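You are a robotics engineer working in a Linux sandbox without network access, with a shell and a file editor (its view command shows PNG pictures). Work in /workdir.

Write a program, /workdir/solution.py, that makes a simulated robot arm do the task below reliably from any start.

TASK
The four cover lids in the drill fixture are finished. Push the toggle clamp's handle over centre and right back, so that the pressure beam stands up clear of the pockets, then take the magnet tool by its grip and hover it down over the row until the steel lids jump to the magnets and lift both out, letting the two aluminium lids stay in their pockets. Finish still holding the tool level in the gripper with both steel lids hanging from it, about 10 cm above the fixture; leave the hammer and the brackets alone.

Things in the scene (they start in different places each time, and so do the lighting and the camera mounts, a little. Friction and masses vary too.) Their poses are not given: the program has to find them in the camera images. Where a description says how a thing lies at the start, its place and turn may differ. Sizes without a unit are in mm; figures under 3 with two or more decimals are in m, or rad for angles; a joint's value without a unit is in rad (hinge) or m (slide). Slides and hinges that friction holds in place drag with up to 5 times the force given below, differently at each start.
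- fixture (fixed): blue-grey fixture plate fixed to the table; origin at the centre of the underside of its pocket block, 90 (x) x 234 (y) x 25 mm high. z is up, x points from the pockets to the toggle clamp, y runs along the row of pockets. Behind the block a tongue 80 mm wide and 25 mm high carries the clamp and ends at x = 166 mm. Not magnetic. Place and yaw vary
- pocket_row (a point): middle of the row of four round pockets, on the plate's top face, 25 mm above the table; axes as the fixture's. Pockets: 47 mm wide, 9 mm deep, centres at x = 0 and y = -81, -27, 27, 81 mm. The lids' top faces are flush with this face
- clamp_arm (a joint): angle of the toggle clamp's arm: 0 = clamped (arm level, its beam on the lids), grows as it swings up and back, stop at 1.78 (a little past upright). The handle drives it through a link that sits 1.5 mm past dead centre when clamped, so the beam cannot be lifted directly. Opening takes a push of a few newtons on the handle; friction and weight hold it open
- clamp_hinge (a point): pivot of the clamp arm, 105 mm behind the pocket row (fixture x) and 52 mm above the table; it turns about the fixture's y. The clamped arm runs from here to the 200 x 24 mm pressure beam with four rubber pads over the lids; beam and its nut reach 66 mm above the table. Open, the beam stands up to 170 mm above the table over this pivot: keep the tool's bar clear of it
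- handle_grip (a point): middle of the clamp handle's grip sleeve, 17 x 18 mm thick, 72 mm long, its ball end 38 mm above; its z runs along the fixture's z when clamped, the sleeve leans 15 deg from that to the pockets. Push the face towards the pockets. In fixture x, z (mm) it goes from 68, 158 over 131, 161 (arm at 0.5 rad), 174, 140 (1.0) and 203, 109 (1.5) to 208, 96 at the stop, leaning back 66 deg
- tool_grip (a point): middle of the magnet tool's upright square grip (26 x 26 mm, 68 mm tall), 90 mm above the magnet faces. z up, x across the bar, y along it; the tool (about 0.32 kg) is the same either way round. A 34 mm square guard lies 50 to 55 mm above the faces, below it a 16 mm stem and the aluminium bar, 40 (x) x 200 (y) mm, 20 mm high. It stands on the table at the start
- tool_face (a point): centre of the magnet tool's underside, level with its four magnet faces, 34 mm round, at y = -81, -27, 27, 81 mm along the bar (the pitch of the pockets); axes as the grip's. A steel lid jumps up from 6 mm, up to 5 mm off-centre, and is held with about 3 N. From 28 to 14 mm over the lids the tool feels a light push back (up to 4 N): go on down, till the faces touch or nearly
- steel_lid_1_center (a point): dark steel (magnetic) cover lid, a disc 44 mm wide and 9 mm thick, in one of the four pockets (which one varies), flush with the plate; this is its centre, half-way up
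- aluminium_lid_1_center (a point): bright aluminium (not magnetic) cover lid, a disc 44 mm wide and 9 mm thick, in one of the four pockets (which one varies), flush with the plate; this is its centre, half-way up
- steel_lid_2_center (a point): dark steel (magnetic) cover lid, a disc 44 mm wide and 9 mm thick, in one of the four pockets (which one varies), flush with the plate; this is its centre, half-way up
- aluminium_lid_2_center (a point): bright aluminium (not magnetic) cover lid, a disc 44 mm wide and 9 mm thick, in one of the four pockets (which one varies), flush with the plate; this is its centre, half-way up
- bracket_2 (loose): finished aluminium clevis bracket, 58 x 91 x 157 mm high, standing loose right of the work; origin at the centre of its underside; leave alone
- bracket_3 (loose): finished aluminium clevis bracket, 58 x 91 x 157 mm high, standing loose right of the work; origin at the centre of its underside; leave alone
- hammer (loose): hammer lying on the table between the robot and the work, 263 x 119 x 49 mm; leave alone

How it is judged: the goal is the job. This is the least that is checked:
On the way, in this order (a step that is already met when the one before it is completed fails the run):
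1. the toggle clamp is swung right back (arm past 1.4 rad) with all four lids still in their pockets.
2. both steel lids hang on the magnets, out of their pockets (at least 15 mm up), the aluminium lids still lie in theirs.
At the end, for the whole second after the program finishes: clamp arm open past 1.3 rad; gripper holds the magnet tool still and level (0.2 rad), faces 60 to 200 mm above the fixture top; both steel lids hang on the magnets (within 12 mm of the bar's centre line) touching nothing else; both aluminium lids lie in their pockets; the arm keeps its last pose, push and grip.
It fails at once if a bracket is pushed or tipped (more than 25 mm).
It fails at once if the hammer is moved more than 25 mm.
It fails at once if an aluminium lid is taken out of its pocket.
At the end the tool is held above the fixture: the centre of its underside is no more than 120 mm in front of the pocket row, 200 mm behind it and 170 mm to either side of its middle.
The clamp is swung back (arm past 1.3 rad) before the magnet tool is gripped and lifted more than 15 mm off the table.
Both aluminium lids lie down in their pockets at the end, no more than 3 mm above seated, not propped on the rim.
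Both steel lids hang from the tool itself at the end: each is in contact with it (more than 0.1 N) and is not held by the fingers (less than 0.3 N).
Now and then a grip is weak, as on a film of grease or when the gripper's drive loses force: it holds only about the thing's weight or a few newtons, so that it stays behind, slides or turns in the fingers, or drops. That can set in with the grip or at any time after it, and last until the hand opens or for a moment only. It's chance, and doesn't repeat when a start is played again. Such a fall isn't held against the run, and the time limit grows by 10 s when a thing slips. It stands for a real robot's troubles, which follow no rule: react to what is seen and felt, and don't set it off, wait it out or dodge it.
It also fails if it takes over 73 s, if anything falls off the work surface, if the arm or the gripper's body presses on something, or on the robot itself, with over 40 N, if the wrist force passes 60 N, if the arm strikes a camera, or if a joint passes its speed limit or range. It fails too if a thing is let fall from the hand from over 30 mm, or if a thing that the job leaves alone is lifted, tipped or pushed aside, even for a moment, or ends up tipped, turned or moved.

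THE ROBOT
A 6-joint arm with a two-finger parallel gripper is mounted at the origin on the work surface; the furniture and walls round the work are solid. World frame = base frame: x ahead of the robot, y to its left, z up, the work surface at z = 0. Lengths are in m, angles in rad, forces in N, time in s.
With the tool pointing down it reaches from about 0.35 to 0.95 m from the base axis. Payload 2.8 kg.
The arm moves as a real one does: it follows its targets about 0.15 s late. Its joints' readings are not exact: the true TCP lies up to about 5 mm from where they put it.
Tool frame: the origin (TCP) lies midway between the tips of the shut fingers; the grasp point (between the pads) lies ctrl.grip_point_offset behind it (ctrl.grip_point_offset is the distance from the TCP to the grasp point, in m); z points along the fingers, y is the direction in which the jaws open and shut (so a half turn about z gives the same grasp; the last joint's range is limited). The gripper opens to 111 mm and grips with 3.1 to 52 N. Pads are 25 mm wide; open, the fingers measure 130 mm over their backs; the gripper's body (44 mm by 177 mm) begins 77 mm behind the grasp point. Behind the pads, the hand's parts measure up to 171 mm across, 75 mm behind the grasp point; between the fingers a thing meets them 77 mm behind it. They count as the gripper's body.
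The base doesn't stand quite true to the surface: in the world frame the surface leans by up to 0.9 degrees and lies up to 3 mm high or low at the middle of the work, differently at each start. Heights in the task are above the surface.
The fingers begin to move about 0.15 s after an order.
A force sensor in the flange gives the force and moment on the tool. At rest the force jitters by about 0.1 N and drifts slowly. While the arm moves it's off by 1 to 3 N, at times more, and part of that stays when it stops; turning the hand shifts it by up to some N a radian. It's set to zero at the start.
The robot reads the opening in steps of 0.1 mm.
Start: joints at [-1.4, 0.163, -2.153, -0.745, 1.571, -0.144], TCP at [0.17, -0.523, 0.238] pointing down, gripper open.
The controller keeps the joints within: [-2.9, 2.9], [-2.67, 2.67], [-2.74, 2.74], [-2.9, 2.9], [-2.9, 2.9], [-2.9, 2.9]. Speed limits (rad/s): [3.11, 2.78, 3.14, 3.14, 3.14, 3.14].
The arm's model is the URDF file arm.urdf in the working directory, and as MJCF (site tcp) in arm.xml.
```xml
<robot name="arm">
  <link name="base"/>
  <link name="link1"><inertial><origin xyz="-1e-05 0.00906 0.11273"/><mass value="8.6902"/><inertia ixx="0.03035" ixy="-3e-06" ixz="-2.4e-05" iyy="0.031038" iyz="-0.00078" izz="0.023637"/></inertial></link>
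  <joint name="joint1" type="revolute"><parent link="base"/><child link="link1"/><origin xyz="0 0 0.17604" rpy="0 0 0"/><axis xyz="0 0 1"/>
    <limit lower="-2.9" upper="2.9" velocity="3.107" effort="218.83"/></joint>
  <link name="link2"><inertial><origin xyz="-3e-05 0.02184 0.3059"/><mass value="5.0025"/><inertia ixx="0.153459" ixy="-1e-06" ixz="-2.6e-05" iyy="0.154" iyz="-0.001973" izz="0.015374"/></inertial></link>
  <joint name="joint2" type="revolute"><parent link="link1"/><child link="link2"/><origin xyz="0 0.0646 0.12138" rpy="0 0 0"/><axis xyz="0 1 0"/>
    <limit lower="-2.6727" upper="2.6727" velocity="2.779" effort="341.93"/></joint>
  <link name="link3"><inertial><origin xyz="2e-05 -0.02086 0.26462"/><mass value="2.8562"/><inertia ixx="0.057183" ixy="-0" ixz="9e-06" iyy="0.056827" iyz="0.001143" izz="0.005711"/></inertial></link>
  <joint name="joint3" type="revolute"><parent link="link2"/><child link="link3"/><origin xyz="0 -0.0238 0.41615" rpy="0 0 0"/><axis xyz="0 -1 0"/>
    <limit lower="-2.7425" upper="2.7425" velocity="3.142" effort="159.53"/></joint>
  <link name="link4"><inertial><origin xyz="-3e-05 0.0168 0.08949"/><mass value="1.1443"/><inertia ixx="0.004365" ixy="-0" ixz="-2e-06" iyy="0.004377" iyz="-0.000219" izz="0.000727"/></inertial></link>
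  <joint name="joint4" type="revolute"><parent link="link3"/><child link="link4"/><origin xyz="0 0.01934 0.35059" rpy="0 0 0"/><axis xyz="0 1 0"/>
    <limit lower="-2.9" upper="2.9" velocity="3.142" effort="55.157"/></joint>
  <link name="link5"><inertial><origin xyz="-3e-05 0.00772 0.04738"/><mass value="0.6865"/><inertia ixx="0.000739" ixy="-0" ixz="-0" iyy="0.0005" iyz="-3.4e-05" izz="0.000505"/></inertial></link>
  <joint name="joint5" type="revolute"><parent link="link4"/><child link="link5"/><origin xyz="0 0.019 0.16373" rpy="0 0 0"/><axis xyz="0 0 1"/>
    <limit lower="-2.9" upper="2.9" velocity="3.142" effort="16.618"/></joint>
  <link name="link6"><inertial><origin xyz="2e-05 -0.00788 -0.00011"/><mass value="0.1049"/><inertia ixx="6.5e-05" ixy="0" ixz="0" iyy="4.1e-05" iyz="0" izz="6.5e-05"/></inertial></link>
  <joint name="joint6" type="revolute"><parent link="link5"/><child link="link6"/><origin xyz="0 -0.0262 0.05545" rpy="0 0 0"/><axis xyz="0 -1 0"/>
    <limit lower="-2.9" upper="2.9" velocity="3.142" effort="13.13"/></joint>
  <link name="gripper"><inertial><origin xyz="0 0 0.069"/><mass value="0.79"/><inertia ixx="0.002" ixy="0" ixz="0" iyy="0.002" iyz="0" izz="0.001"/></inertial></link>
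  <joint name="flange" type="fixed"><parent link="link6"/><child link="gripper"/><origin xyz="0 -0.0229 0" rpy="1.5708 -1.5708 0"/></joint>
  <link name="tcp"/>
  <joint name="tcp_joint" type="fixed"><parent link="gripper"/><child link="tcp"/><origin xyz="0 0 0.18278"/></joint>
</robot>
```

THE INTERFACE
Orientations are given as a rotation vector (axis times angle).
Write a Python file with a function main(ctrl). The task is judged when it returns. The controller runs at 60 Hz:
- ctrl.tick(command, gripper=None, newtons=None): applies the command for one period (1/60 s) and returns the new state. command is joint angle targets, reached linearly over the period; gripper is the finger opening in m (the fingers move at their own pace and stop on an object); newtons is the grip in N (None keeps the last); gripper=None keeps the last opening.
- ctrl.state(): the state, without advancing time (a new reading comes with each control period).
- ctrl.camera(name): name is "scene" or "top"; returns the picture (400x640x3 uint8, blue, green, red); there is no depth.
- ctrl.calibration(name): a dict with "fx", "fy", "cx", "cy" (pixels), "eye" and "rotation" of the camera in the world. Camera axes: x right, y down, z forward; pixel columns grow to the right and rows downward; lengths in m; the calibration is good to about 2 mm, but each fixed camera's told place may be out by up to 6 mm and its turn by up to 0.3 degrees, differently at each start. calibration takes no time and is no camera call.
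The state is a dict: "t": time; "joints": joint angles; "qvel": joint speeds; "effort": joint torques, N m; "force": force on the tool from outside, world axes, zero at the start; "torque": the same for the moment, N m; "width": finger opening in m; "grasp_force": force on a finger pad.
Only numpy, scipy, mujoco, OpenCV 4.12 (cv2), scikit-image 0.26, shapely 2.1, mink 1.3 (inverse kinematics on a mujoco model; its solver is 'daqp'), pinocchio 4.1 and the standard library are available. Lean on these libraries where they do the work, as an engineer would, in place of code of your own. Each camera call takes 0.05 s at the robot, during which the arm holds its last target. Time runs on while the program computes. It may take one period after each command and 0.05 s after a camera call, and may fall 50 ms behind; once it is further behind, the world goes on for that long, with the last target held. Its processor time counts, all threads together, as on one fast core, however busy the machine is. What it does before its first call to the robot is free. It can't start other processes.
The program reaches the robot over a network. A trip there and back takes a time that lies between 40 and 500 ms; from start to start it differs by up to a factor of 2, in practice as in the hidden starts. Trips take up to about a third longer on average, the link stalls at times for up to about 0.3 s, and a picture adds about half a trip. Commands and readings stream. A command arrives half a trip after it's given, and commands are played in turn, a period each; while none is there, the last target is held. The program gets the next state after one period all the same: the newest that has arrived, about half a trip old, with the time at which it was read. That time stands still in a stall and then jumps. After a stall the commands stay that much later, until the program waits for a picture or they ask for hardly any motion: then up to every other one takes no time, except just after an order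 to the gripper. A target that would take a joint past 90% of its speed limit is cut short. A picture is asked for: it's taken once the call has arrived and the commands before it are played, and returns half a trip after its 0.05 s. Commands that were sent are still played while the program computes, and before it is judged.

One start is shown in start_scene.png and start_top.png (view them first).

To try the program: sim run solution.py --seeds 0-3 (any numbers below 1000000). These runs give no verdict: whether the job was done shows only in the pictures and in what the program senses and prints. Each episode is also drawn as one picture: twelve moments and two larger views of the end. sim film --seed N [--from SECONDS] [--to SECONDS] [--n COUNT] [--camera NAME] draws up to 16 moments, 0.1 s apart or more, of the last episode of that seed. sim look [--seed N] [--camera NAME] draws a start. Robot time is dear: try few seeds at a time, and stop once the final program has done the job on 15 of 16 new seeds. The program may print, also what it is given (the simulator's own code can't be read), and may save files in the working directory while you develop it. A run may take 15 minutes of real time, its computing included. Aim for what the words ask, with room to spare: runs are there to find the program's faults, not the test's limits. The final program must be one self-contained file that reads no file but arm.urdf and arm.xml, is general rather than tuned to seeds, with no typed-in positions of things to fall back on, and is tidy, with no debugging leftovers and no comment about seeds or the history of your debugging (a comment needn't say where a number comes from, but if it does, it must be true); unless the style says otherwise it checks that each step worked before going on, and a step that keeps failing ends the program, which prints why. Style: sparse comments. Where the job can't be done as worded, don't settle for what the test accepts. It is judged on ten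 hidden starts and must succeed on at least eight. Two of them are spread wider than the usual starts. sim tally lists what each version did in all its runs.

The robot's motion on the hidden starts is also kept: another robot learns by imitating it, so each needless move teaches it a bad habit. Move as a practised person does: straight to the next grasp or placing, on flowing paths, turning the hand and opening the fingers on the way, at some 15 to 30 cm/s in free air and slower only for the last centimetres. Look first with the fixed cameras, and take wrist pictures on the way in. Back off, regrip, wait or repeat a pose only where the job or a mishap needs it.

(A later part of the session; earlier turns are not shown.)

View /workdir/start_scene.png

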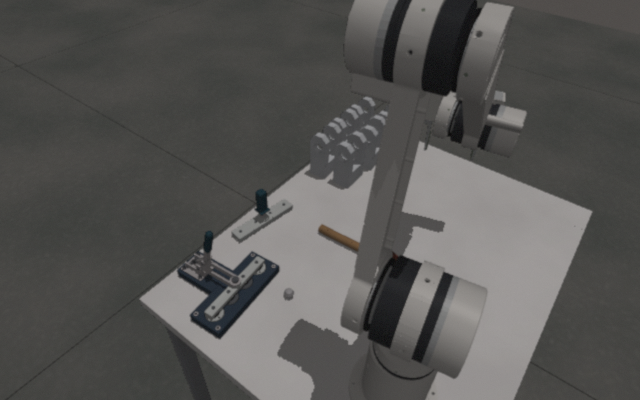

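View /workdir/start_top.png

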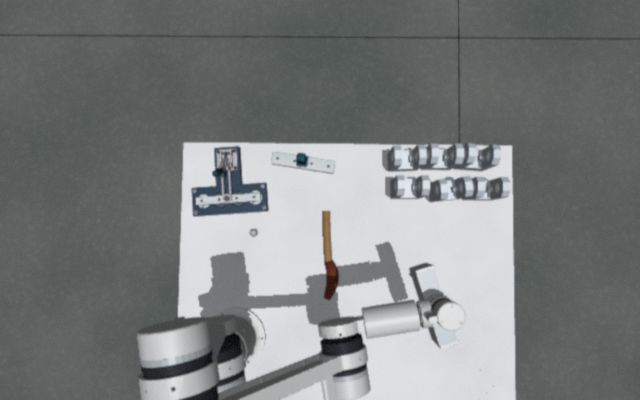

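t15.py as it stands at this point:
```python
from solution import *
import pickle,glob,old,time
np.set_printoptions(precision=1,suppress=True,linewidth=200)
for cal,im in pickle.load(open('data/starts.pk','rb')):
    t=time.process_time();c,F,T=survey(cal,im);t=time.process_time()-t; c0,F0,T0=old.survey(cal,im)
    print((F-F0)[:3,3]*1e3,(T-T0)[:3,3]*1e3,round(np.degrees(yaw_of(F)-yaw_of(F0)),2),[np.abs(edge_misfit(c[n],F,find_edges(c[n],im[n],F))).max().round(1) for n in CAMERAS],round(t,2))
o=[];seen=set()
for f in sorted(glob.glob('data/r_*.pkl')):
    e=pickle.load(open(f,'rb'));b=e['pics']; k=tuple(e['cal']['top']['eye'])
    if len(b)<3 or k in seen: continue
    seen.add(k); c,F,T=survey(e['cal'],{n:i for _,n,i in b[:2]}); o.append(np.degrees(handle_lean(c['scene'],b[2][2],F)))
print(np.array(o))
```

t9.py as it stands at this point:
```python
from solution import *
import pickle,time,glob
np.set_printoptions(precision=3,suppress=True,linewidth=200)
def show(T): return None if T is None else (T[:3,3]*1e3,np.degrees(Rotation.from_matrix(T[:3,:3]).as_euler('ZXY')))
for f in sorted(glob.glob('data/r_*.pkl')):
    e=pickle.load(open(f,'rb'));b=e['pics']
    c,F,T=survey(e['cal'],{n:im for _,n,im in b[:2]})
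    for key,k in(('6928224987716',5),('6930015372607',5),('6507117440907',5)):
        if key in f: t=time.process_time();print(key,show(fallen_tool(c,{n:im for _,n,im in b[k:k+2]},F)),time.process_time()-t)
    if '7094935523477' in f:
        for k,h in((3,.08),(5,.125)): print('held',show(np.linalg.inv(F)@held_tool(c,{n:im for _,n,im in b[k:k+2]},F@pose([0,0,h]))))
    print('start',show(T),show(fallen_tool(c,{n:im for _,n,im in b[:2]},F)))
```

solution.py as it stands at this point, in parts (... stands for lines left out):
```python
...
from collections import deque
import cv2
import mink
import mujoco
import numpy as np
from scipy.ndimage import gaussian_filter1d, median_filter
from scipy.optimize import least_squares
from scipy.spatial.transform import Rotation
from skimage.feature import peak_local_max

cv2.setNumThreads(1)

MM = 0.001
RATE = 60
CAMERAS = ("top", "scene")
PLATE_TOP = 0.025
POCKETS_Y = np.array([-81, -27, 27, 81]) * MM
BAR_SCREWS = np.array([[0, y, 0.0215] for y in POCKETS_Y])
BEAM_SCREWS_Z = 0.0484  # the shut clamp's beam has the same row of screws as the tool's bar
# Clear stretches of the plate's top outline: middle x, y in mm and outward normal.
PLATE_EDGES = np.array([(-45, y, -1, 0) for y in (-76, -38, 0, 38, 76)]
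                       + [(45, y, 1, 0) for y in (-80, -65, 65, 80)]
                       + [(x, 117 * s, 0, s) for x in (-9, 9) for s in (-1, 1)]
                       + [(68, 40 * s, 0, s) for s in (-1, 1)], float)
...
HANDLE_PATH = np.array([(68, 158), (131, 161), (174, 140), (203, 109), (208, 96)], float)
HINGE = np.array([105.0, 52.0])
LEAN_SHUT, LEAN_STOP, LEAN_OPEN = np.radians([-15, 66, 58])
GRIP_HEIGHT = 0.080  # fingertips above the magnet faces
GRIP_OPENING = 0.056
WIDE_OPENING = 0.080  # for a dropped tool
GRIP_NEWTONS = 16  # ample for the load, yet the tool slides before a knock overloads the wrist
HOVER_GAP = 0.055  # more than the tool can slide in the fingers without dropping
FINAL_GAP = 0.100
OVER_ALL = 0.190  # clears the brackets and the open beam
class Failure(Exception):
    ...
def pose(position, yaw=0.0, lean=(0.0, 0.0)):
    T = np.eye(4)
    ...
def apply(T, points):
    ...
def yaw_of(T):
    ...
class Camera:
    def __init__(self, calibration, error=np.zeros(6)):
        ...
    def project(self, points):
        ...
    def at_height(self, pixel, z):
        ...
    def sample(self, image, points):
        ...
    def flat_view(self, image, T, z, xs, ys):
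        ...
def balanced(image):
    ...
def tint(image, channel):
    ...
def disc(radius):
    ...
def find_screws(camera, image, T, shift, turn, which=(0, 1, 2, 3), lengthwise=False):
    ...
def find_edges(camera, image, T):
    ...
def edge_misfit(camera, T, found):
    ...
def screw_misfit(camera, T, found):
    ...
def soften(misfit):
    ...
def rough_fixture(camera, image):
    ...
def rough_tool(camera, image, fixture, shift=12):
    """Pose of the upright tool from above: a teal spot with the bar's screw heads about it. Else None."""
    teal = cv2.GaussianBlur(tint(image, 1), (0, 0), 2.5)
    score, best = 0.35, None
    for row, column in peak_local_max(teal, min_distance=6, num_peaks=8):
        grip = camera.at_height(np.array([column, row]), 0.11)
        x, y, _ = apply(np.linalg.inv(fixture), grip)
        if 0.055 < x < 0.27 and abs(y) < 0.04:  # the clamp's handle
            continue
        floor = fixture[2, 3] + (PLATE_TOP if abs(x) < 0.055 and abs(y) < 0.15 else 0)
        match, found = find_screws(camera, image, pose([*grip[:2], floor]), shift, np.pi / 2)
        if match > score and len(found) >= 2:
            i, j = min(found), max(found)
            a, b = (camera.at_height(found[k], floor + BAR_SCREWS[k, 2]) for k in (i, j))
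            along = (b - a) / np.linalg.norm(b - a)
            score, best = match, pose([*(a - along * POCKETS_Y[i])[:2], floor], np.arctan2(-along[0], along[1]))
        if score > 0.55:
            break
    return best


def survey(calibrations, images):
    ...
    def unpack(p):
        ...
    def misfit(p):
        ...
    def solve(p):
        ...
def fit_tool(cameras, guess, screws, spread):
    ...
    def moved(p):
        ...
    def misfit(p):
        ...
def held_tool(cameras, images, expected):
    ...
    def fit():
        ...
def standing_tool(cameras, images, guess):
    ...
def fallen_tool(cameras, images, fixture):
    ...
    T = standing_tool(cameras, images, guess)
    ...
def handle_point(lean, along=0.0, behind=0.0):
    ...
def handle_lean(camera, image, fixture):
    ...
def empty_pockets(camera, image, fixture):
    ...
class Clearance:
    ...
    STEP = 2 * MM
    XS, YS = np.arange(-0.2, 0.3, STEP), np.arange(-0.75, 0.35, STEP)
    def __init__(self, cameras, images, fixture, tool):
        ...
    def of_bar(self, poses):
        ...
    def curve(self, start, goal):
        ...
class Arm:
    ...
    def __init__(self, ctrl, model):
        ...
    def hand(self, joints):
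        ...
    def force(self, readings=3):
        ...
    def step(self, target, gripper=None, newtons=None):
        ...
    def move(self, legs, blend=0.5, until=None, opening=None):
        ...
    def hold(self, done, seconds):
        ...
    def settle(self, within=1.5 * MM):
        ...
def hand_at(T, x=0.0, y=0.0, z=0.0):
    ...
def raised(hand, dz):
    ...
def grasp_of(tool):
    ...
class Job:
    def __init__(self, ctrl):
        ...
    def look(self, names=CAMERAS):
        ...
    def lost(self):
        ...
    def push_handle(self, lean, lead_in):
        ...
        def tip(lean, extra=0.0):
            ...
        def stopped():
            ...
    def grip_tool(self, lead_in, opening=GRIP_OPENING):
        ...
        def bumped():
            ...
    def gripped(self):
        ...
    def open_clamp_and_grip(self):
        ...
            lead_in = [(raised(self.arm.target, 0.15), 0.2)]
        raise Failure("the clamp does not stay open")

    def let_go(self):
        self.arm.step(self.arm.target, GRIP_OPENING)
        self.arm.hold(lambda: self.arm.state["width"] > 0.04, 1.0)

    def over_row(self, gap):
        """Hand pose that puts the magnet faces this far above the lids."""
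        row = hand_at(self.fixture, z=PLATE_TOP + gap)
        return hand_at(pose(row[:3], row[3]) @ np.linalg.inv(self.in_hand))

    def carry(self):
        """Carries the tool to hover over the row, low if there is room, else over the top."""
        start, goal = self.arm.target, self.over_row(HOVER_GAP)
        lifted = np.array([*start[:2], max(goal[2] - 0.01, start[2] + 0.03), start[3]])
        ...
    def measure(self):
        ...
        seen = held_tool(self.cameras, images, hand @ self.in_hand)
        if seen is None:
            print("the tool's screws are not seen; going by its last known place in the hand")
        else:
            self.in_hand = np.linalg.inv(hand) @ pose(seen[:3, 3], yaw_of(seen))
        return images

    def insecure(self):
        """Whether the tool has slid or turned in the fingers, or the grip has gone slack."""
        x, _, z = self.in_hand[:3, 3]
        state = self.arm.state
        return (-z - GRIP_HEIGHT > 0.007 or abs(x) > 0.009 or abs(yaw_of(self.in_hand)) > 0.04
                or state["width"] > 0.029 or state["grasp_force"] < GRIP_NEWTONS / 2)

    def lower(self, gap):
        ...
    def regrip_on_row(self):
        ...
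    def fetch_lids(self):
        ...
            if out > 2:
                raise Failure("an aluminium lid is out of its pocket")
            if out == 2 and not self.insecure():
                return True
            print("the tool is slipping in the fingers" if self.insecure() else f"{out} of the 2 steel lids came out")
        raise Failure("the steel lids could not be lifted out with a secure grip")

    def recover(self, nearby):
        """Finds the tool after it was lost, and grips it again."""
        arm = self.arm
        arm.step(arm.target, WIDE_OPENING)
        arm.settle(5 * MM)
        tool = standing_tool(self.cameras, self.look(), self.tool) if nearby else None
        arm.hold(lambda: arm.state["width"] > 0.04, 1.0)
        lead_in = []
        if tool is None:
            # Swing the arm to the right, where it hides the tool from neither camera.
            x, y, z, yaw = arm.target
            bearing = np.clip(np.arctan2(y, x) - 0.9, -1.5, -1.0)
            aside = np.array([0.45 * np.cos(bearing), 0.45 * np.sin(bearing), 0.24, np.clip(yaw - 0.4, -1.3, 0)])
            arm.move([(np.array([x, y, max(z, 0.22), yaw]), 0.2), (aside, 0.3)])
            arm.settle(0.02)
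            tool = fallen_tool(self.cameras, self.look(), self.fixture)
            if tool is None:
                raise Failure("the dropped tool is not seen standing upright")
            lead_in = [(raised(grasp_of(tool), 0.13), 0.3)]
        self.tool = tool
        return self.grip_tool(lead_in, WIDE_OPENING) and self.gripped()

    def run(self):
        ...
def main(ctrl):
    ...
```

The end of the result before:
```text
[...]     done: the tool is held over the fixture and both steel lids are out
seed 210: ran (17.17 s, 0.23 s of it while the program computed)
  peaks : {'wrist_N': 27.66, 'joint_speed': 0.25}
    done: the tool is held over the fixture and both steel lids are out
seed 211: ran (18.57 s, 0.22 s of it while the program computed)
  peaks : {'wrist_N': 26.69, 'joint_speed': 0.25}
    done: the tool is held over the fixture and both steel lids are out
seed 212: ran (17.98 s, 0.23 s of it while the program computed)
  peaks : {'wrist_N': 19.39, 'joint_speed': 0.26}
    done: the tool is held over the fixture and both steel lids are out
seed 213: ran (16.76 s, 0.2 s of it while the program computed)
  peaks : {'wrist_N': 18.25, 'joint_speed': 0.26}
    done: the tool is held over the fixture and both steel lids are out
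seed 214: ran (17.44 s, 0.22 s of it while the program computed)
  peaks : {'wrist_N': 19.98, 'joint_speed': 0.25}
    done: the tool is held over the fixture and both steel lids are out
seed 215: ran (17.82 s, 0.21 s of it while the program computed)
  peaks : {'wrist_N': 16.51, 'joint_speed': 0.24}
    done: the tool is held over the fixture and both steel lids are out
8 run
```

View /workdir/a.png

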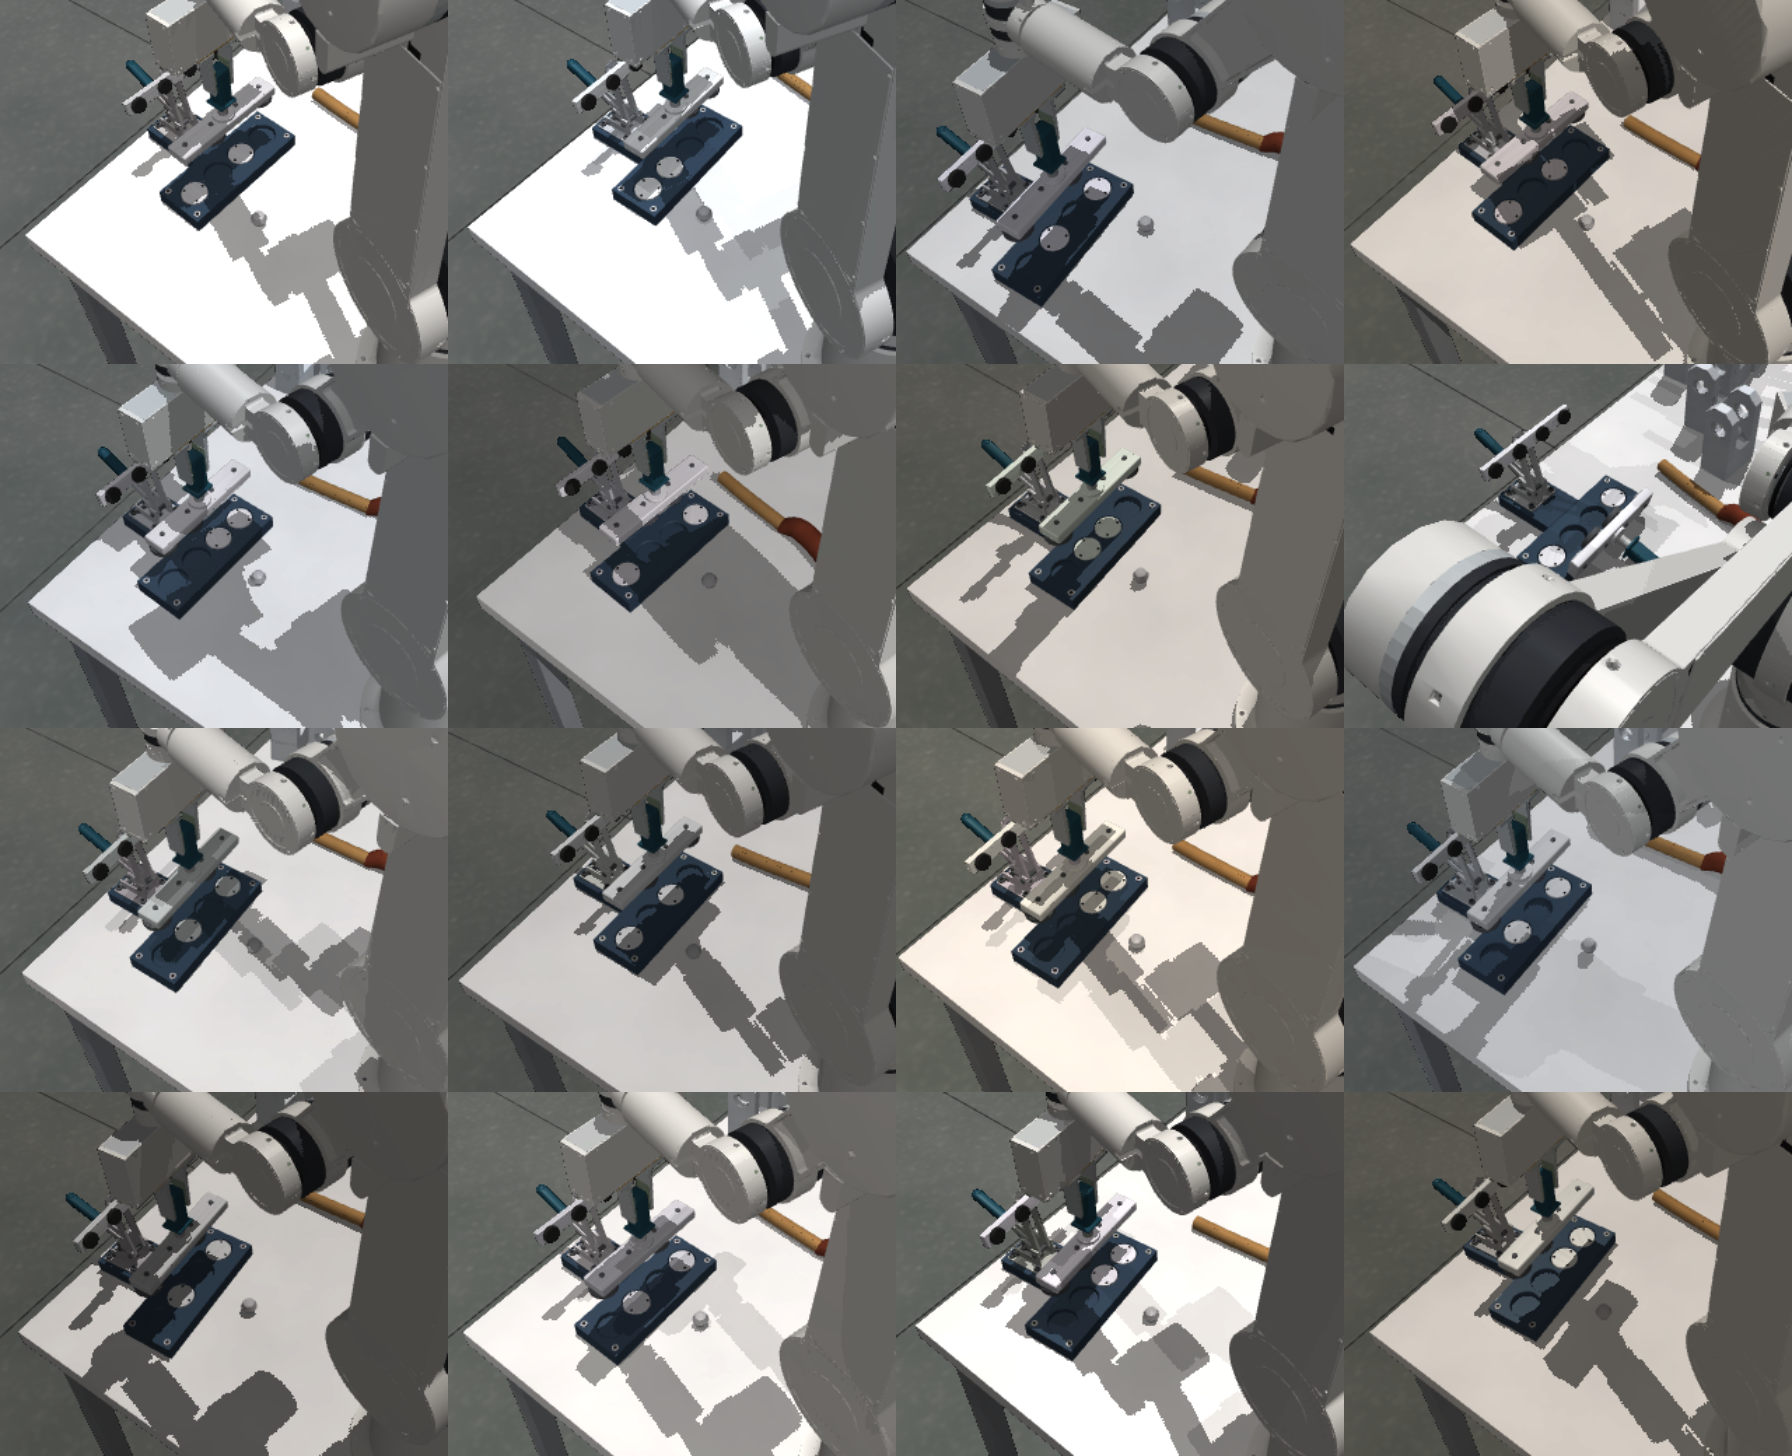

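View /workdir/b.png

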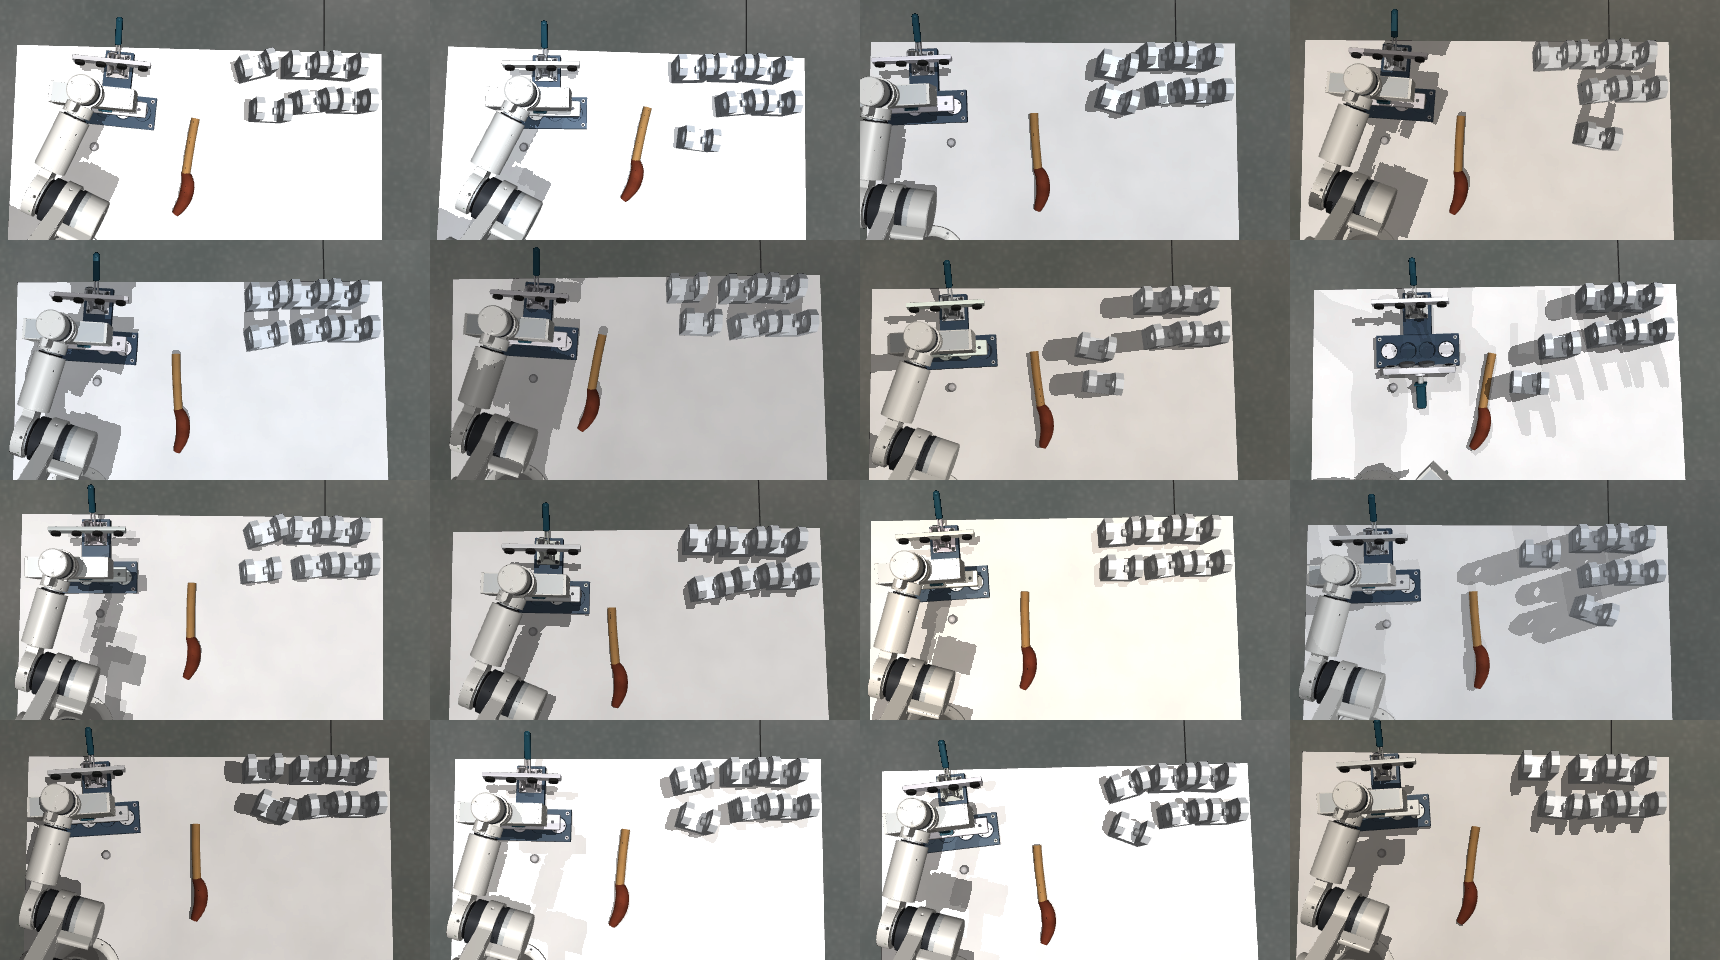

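```bash
cd /workdir; sim film --seed 207 --from 13.5 --to 21 --n 16; ls -t pics | head -1
```

```text
picture: /workdir/pics/part_1_207.png
part_1_207.png
```

View /workdir/pics/part_1_207.png

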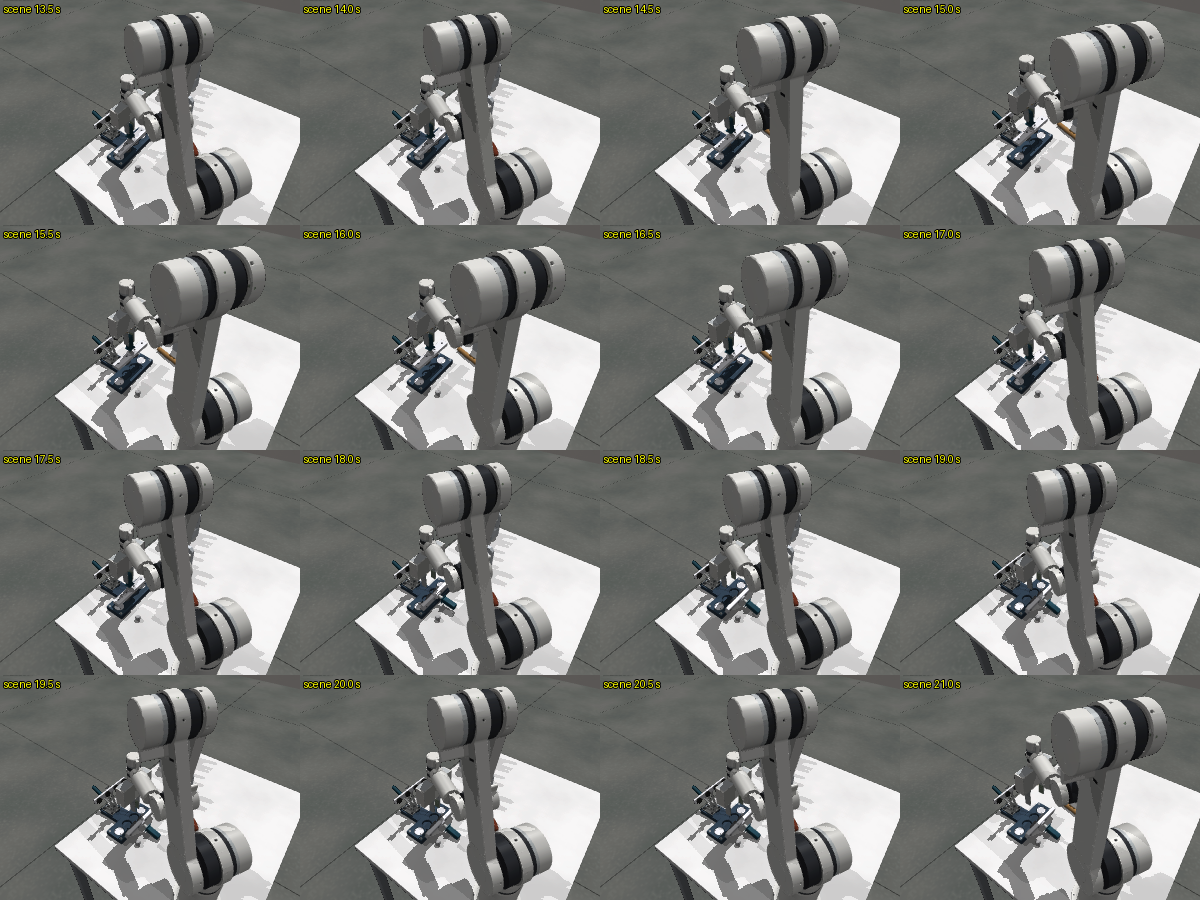

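```bash
cd /workdir; cp solution.py prev.py; python - <<'E'
s=open('solution.py').read()
def rep(a,b):
    global s
    assert s.count(a)==1,a
    s=s.replace(a,b)
rep("min_distance=6, num_peaks=8)","min_distance=6, threshold_rel=0.35, num_peaks=8)")
rep('''        if 0.055 < x < 0.27 and abs(y) < 0.04:  # the clamp's handle
            continue
''','''        is_handle = 0.055 < x < 0.27 and abs(y) < 0.04
        if is_handle or not 0.3 < np.linalg.norm(grip[:2]) < 0.95:
            continue
''')
rep("PLATE_TOP = 0.025\n","PLATE_TOP = 0.025\nLID_THICKNESS = 0.009\n")
rep('''    def over_row(self, gap):
        """Hand pose that puts the magnet faces this far above the lids."""
        row = hand_at(self.fixture, z=PLATE_TOP + gap)
''','''    def over_row(self, gap, along=0.0):
        """Hand pose that puts the magnet faces this far above the lids."""
        row = hand_at(self.fixture, y=along, z=PLATE_TOP + gap)
''')
a=s.index("    def insecure(self)"); b=s.index("    def recover(self")
s=s[:a]+'''    def slide(self):
        return -self.in_hand[2, 3] - GRIP_HEIGHT

    def insecure(self, slide=0.007):
        """Whether the tool has slid or turned in the fingers, or the grip has gone slack."""
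        state = self.arm.state
        return (self.slide() > slide or abs(self.in_hand[0, 3]) > 0.009 or abs(yaw_of(self.in_hand)) > 0.04
                or state["width"] > 0.029 or state["grasp_force"] < GRIP_NEWTONS / 2)

    def holds_again(self):
        """After a short slide, makes up the lost height and checks that the tool slides no further."""
        if self.insecure(0.022):
            return False
        before = self.slide()
        self.arm.move([(self.over_row(FINAL_GAP), 0.06)], 0.3, self.lost)
        return self.measure() is not None and not self.insecure(before + 0.002)

    def lower(self, gap, along=0.0, hanging=0.0):
        """Lowers the tool, through the lids' light push back, until what hangs lowest leaves this gap or touches."""
        arm = self.arm
        free = arm.force(12)
        now = arm.target[2] - self.over_row(0)[2]
        legs = [(self.over_row(min(hanging + g, now), along), speed)
                for g, speed in ((0.03, 0.08), (max(gap, 0) + 0.006, 0.04), (gap, 0.012))]
        self.tool = self.fixture @ pose([0, along, PLATE_TOP + hanging])
        arm.move(legs, 0.3, lambda: self.lost() or (arm.force() - free)[2] > 10)

    def regrip_on_row(self, laden):
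        """Stands the tool on the fixture and takes a fresh hold of it."""
        if laden:
            # Hanging lids that catch on a pocket's rim would tip the tool, so they go between the pockets.
            self.lower(-0.005, along=0.027, hanging=LID_THICKNESS)
        else:
            self.lower(-0.005)
        if self.lost():
            return False
        self.let_go()
        tool = standing_tool(self.cameras, self.look(), self.tool)
        if tool is None:
            return False
        self.arm.move([(grasp_of(tool), 0.08)], 0.3)
        self.arm.step(self.arm.target, 0.0, GRIP_NEWTONS)
        return self.gripped()

    def fetch_lids(self):
        """Takes the gripped tool to the row and lifts the steel lids out. Returns False if the tool is lost."""
        arm = self.arm
        x, y, _ = apply(np.linalg.inv(self.fixture), self.tool[:3, 3])
        on_row = abs(x) < 0.015 and abs(y) < 0.04
        if not on_row and not (self.carry() and self.measure()):
            return False
        out, slipping = 0, not on_row and self.insecure()
        for attempt in range(4):
            if slipping:
                print("the tool is slipping in the fingers; taking a fresh hold")
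                if not self.regrip_on_row(laden=out > 0):
                    return False
            elif attempt:
                print(f"{out} of the 2 steel lids came out; going down again")
                self.lower(-0.005)
            elif not on_row:
                self.lower(0.0015)
            legs = [(raised(arm.target, 0.012), 0.04), (self.over_row(FINAL_GAP), 0.15)]
            images = None if self.lost() or arm.move(legs, 0.4, self.lost) else self.measure()
            if not images:
                return False
            out = sum(empty_pockets(self.cameras["scene"], images["scene"], self.fixture))
            if out > 2:
                raise Failure("an aluminium lid is out of its pocket")
            slipping = self.insecure()
            if out == 2 and (not slipping or self.holds_again()):
                return True
            if self.lost():
                return False
        raise Failure("the steel lids could not be lifted out with a secure grip")

'''+s[b:]
open('solution.py','w').write(s)
E
python t15.py | tail -3; python - <<'E'
from solution import *
import pickle
for k in('6928224987716','6930015372607','6507117440907','7296834818516','7411834336350','7408969937791'):
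    e=pickle.load(open('data/r_179922%s.pkl'%k,'rb'));b=e['pics'];c,F,T=survey(e['cal'],{n:i for _,n,i in b[:2]})
    T=fallen_tool(c,{n:i for _,n,i in b[5:7]},F); print(None if T is None else (T[:3,3]*1e3).round())
E
mk(){ (cat solution.py wrap.py fault.py; echo "CASES=$1"; echo "$2") > run.py; }
mk "[('lower',0,125,3)]"; sim run run.py --seeds 17
mk "[('lower',0,125,3)]" "Job.holds_again=lambda s: False"; sim run run.py --seeds 207;  sim run run.py --seeds 8
```

```text
[ 0.6 -1.9 -0.3] [ 1.4 -2.4 -2.1] 0.29 [np.float64(0.3), np.float64(0.4)] 0.22
[ 0.8 -7.   2. ] [ 1.9 -4.9 -2.2] 0.28 [np.float64(0.2), np.float64(0.6)] 0.19
[ 66.  66.  66.  63.  66.  66.  63.  66.  63.  63.  66.  63. -15.  66.]
[ 469. -116.   15.]
[ 463. -190.    2.]
[ 400. -401.    3.]
[ 391. -267.   22.]
[ 447. -185.   19.]
[ 397. -178.    0.]
seed 17: ran (17.45 s, 0.26 s of it while the program computed)
  peaks (forces smoothed over 0.04 s; joint_speed as a share of its limit): {'wrist_N': 20.18, 'joint_speed': 0.25}
  printed:
      case ('lower', 0, 125, 3)
      push end [203.   -0.  103.7] F [422.  -47.7   1.5] T [ 483.7 -318.5   -0. ] [-2.1 13.9]
      measure t=11.5 [ -0.    2.8 -81.8] yaw -0.1 F [-2.4 -2.4 -4. ] w 26.0 g 15.9
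      lower touched None pushback gap [28.7 13.3] peak 6.4
      measure t=15.2 [  1.4   3.6 -89.4] yaw 0.6 F [-2.7 -2.5 -5.7] w 26.0 g 16.0
      measure t=16.1 [  2.2   2.9 -90.2] yaw 0.5 F [-2.6 -2.2 -5.5] w 26.0 g 16.0
    done: the tool is held over the fixture and both steel lids are out
      data/r_1799229235189290064.pkl
seed 17 drawn, picture: /workdir/pics/film_80_17.png
1 run
seed 207: ran (17.48 s, 0.22 s of it while the program computed)
  peaks (forces smoothed over 0.04 s; joint_speed as a share of its limit): {'wrist_N': 21.66, 'joint_speed': 0.23}
  printed:
      case ('lower', 0, 125, 3)
      push end [205.1   0.   99.1] F [ 425.5 -124.2    1.8] T [ 554.6 -384.6    2.1] [ 0.9 -6. ]
      measure t=12.1 [ -2.   -3.2 -79.7] yaw -0.1 F [-1.1  3.  -4.6] w 26.0 g 16.0
      lower touched None pushback gap [31.   3.3] peak 10.0
      measure t=16.1 [ -3.1  -1.3 -81.3] yaw 0.2 F [-1.   3.  -6.4] w 26.0 g 16.0
    done: the tool is held over the fixture and both steel lids are out
      data/r_1799229267470048483.pkl
seed 207 drawn, picture: /workdir/pics/film_81_207.png
1 run
seed 8: ran (24.44 s, 0.24 s of it while the program computed)
  peaks (forces smoothed over 0.04 s; joint_speed as a share of its limit): {'wrist_N': 29.03, 'joint_speed': 0.26}
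  printed:
      case ('lower', 0, 125, 3)
      push end [205.2  -0.   98.7] F [430.7  43.2   0.1] T [ 484.  -357.4    1.9] [  3.8 -22.5]
      measure t=13.4 [ -0.5  -1.4 -80.5] yaw -0.1 F [11.   0.9 -4.1] w 26.0 g 16.0
      lower touched None pushback gap [29.5 14.2] peak 6.8
      measure t=17.1 [  0.3  -1.3 -87.2] yaw -0.1 F [10.6  1.2 -5.1] w 26.0 g 16.0
    the tool is slipping in the fingers; taking a fresh hold
      lower touched None pushback gap [10.8 10.6] peak 12.7
       regrip_on_row True [428.9  70.3  34. ]
      measure t=23.1 [  0.6  -1.  -80.6] yaw 0.0 F [10.6  0.6 -4.9] w 26.0 g 16.0
    done: the tool is held over the fixture and both steel lids are out
      data/r_1799229322053819865.pkl
seed 8 drawn, picture: /workdir/pics/film_82_8.png
1 run
```

```bash
cd /workdir; mk(){ (cat solution.py wrap.py fault.py; echo "CASES=$1"; echo "$2") > run.py; }
mk "[('lower',0,150,4)]" "Job.holds_again=lambda s: False"; sim run run.py --seeds 207
(sim run solution.py --seeds 300-307; sim run solution.py --seeds 308-315) | grep -v "drawn\|printed" | sed 's/(forces smoothed.*limit)//'; python -c "
import cv2,numpy as np,glob
f=sorted(glob.glob('pics/film_*_3[01][0-9].png'),key=lambda s:s[-7:])
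I=[cv2.imread(k) for k in f]
S=[cv2.resize(i[850:1110,690:1010],None,fx=1.4,fy=1.4) for i in I]
cv2.imwrite('a.png',np.vstack([np.hstack(S[i:i+4]) for i in range(0,16,4)]))
S=[i[790:1030,120:550] for i in I]
cv2.imwrite('b.png',np.vstack([np.hstack(S[i:i+4]) for i in range(0,16,4)]))"
```

View /workdir/a.png

View /workdir/b.png

```text
seed 207: ran (19.97 s, 0.2 s of it while the program computed)
  peaks (forces smoothed over 0.04 s; joint_speed as a share of its limit): {'wrist_N': 34.19, 'joint_speed': 0.24}
  printed:
      case ('lower', 0, 150, 4)
      push end [205.1   0.   99.1] F [ 425.5 -124.2    1.8] T [ 554.6 -384.6    2.1] [ 0.9 -6. ]
      measure t=12.1 [ -8.9   4.8 -68.2] yaw 0.6 F [-1.1  3.  -4.5] w 26.0 g 16.0
      lower touched None pushback gap [45.9 14.9] peak 30.4
      measure t=15.6 [ -8.9   4.8 -68.2] yaw 0.6 F [-0.9  3.  -0.4] w 0.4 g 0.0
    the tool is not in the hand; fetching it again
    stopped: the dropped tool is not seen standing upright
      data/r_1799229385340100301.pkl
seed 207 drawn, picture: /workdir/pics/film_83_207.png
1 run
seed 300: ran (16.96 s, 0.19 s of it while the program computed)
  peaks : {'wrist_N': 19.31, 'joint_speed': 0.25}
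    done: the tool is held over the fixture and both steel lids are out
seed 301: ran (17.35 s, 0.19 s of it while the program computed)
  peaks : {'wrist_N': 12.53, 'joint_speed': 0.25}
    done: the tool is held over the fixture and both steel lids are out
seed 302: ran (18.96 s, 0.22 s of it while the program computed)
  peaks : {'wrist_N': 28.61, 'joint_speed': 0.26}
    done: the tool is held over the fixture and both steel lids are out
seed 303: ran (16.54 s, 0.21 s of it while the program computed)
  peaks : {'wrist_N': 17.48, 'joint_speed': 0.24}
    done: the tool is held over the fixture and both steel lids are out
seed 304: ran (18.66 s, 0.18 s of it while the program computed)
  peaks : {'wrist_N': 24.44, 'joint_speed': 0.26}
    done: the tool is held over the fixture and both steel lids are out
seed 305: ran (18.27 s, 0.26 s of it while the program computed)
  peaks : {'wrist_N': 25.67, 'joint_speed': 0.27}
    done: the tool is held over the fixture and both steel lids are out
seed 306: ran (18.07 s, 0.28 s of it while the program computed)
  peaks : {'wrist_N': 26.66, 'joint_speed': 0.26}
    done: the tool is held over the fixture and both steel lids are out
seed 307: ran (20.24 s, 0.25 s of it while the program computed)
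  peaks : {'wrist_N': 16.99, 'joint_speed': 0.26}
    the tool is not in the hand; fetching it again
    done: the tool is held over the fixture and both steel lids are out
8 run
seed 308: ran (18.52 s, 0.28 s of it while the program computed)
  peaks : {'wrist_N': 25.52, 'joint_speed': 0.28}
    done: the tool is held over the fixture and both steel lids are out
seed 309: ran (17.56 s, 0.24 s of it while the program computed)
  peaks : {'wrist_N': 18.07, 'joint_speed': 0.26}
    done: the tool is held over the fixture and both steel lids are out
seed 310: ran (17.62 s, 0.26 s of it while the program computed)
  peaks : {'wrist_N': 20.86, 'joint_speed': 0.25}
    done: the tool is held over the fixture and both steel lids are out
seed 311: ran (16.91 s, 0.23 s of it while the program computed)
  peaks : {'wrist_N': 17.56, 'joint_speed': 0.26}
    done: the tool is held over the fixture and both steel lids are out
seed 312: ran (22.19 s, 0.23 s of it while the program computed)
  peaks : {'wrist_N': 12.81, 'joint_speed': 0.27}
    the tool is not in the hand; fetching it again
    done: the tool is held over the fixture and both steel lids are out
seed 313: ran (17.93 s, 0.26 s of it while the program computed)
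  peaks : {'wrist_N': 23.63, 'joint_speed': 0.27}
    done: the tool is held over the fixture and both steel lids are out
seed 314: ran (17.46 s, 0.21 s of it while the program computed)
  peaks : {'wrist_N': 18.7, 'joint_speed': 0.27}
    done: the tool is held over the fixture and both steel lids are out
seed 315: ran (16.89 s, 0.24 s of it while the program computed)
  peaks : {'wrist_N': 21.54, 'joint_speed': 0.25}
    done: the tool is held over the fixture and both steel lids are out
8 run
```

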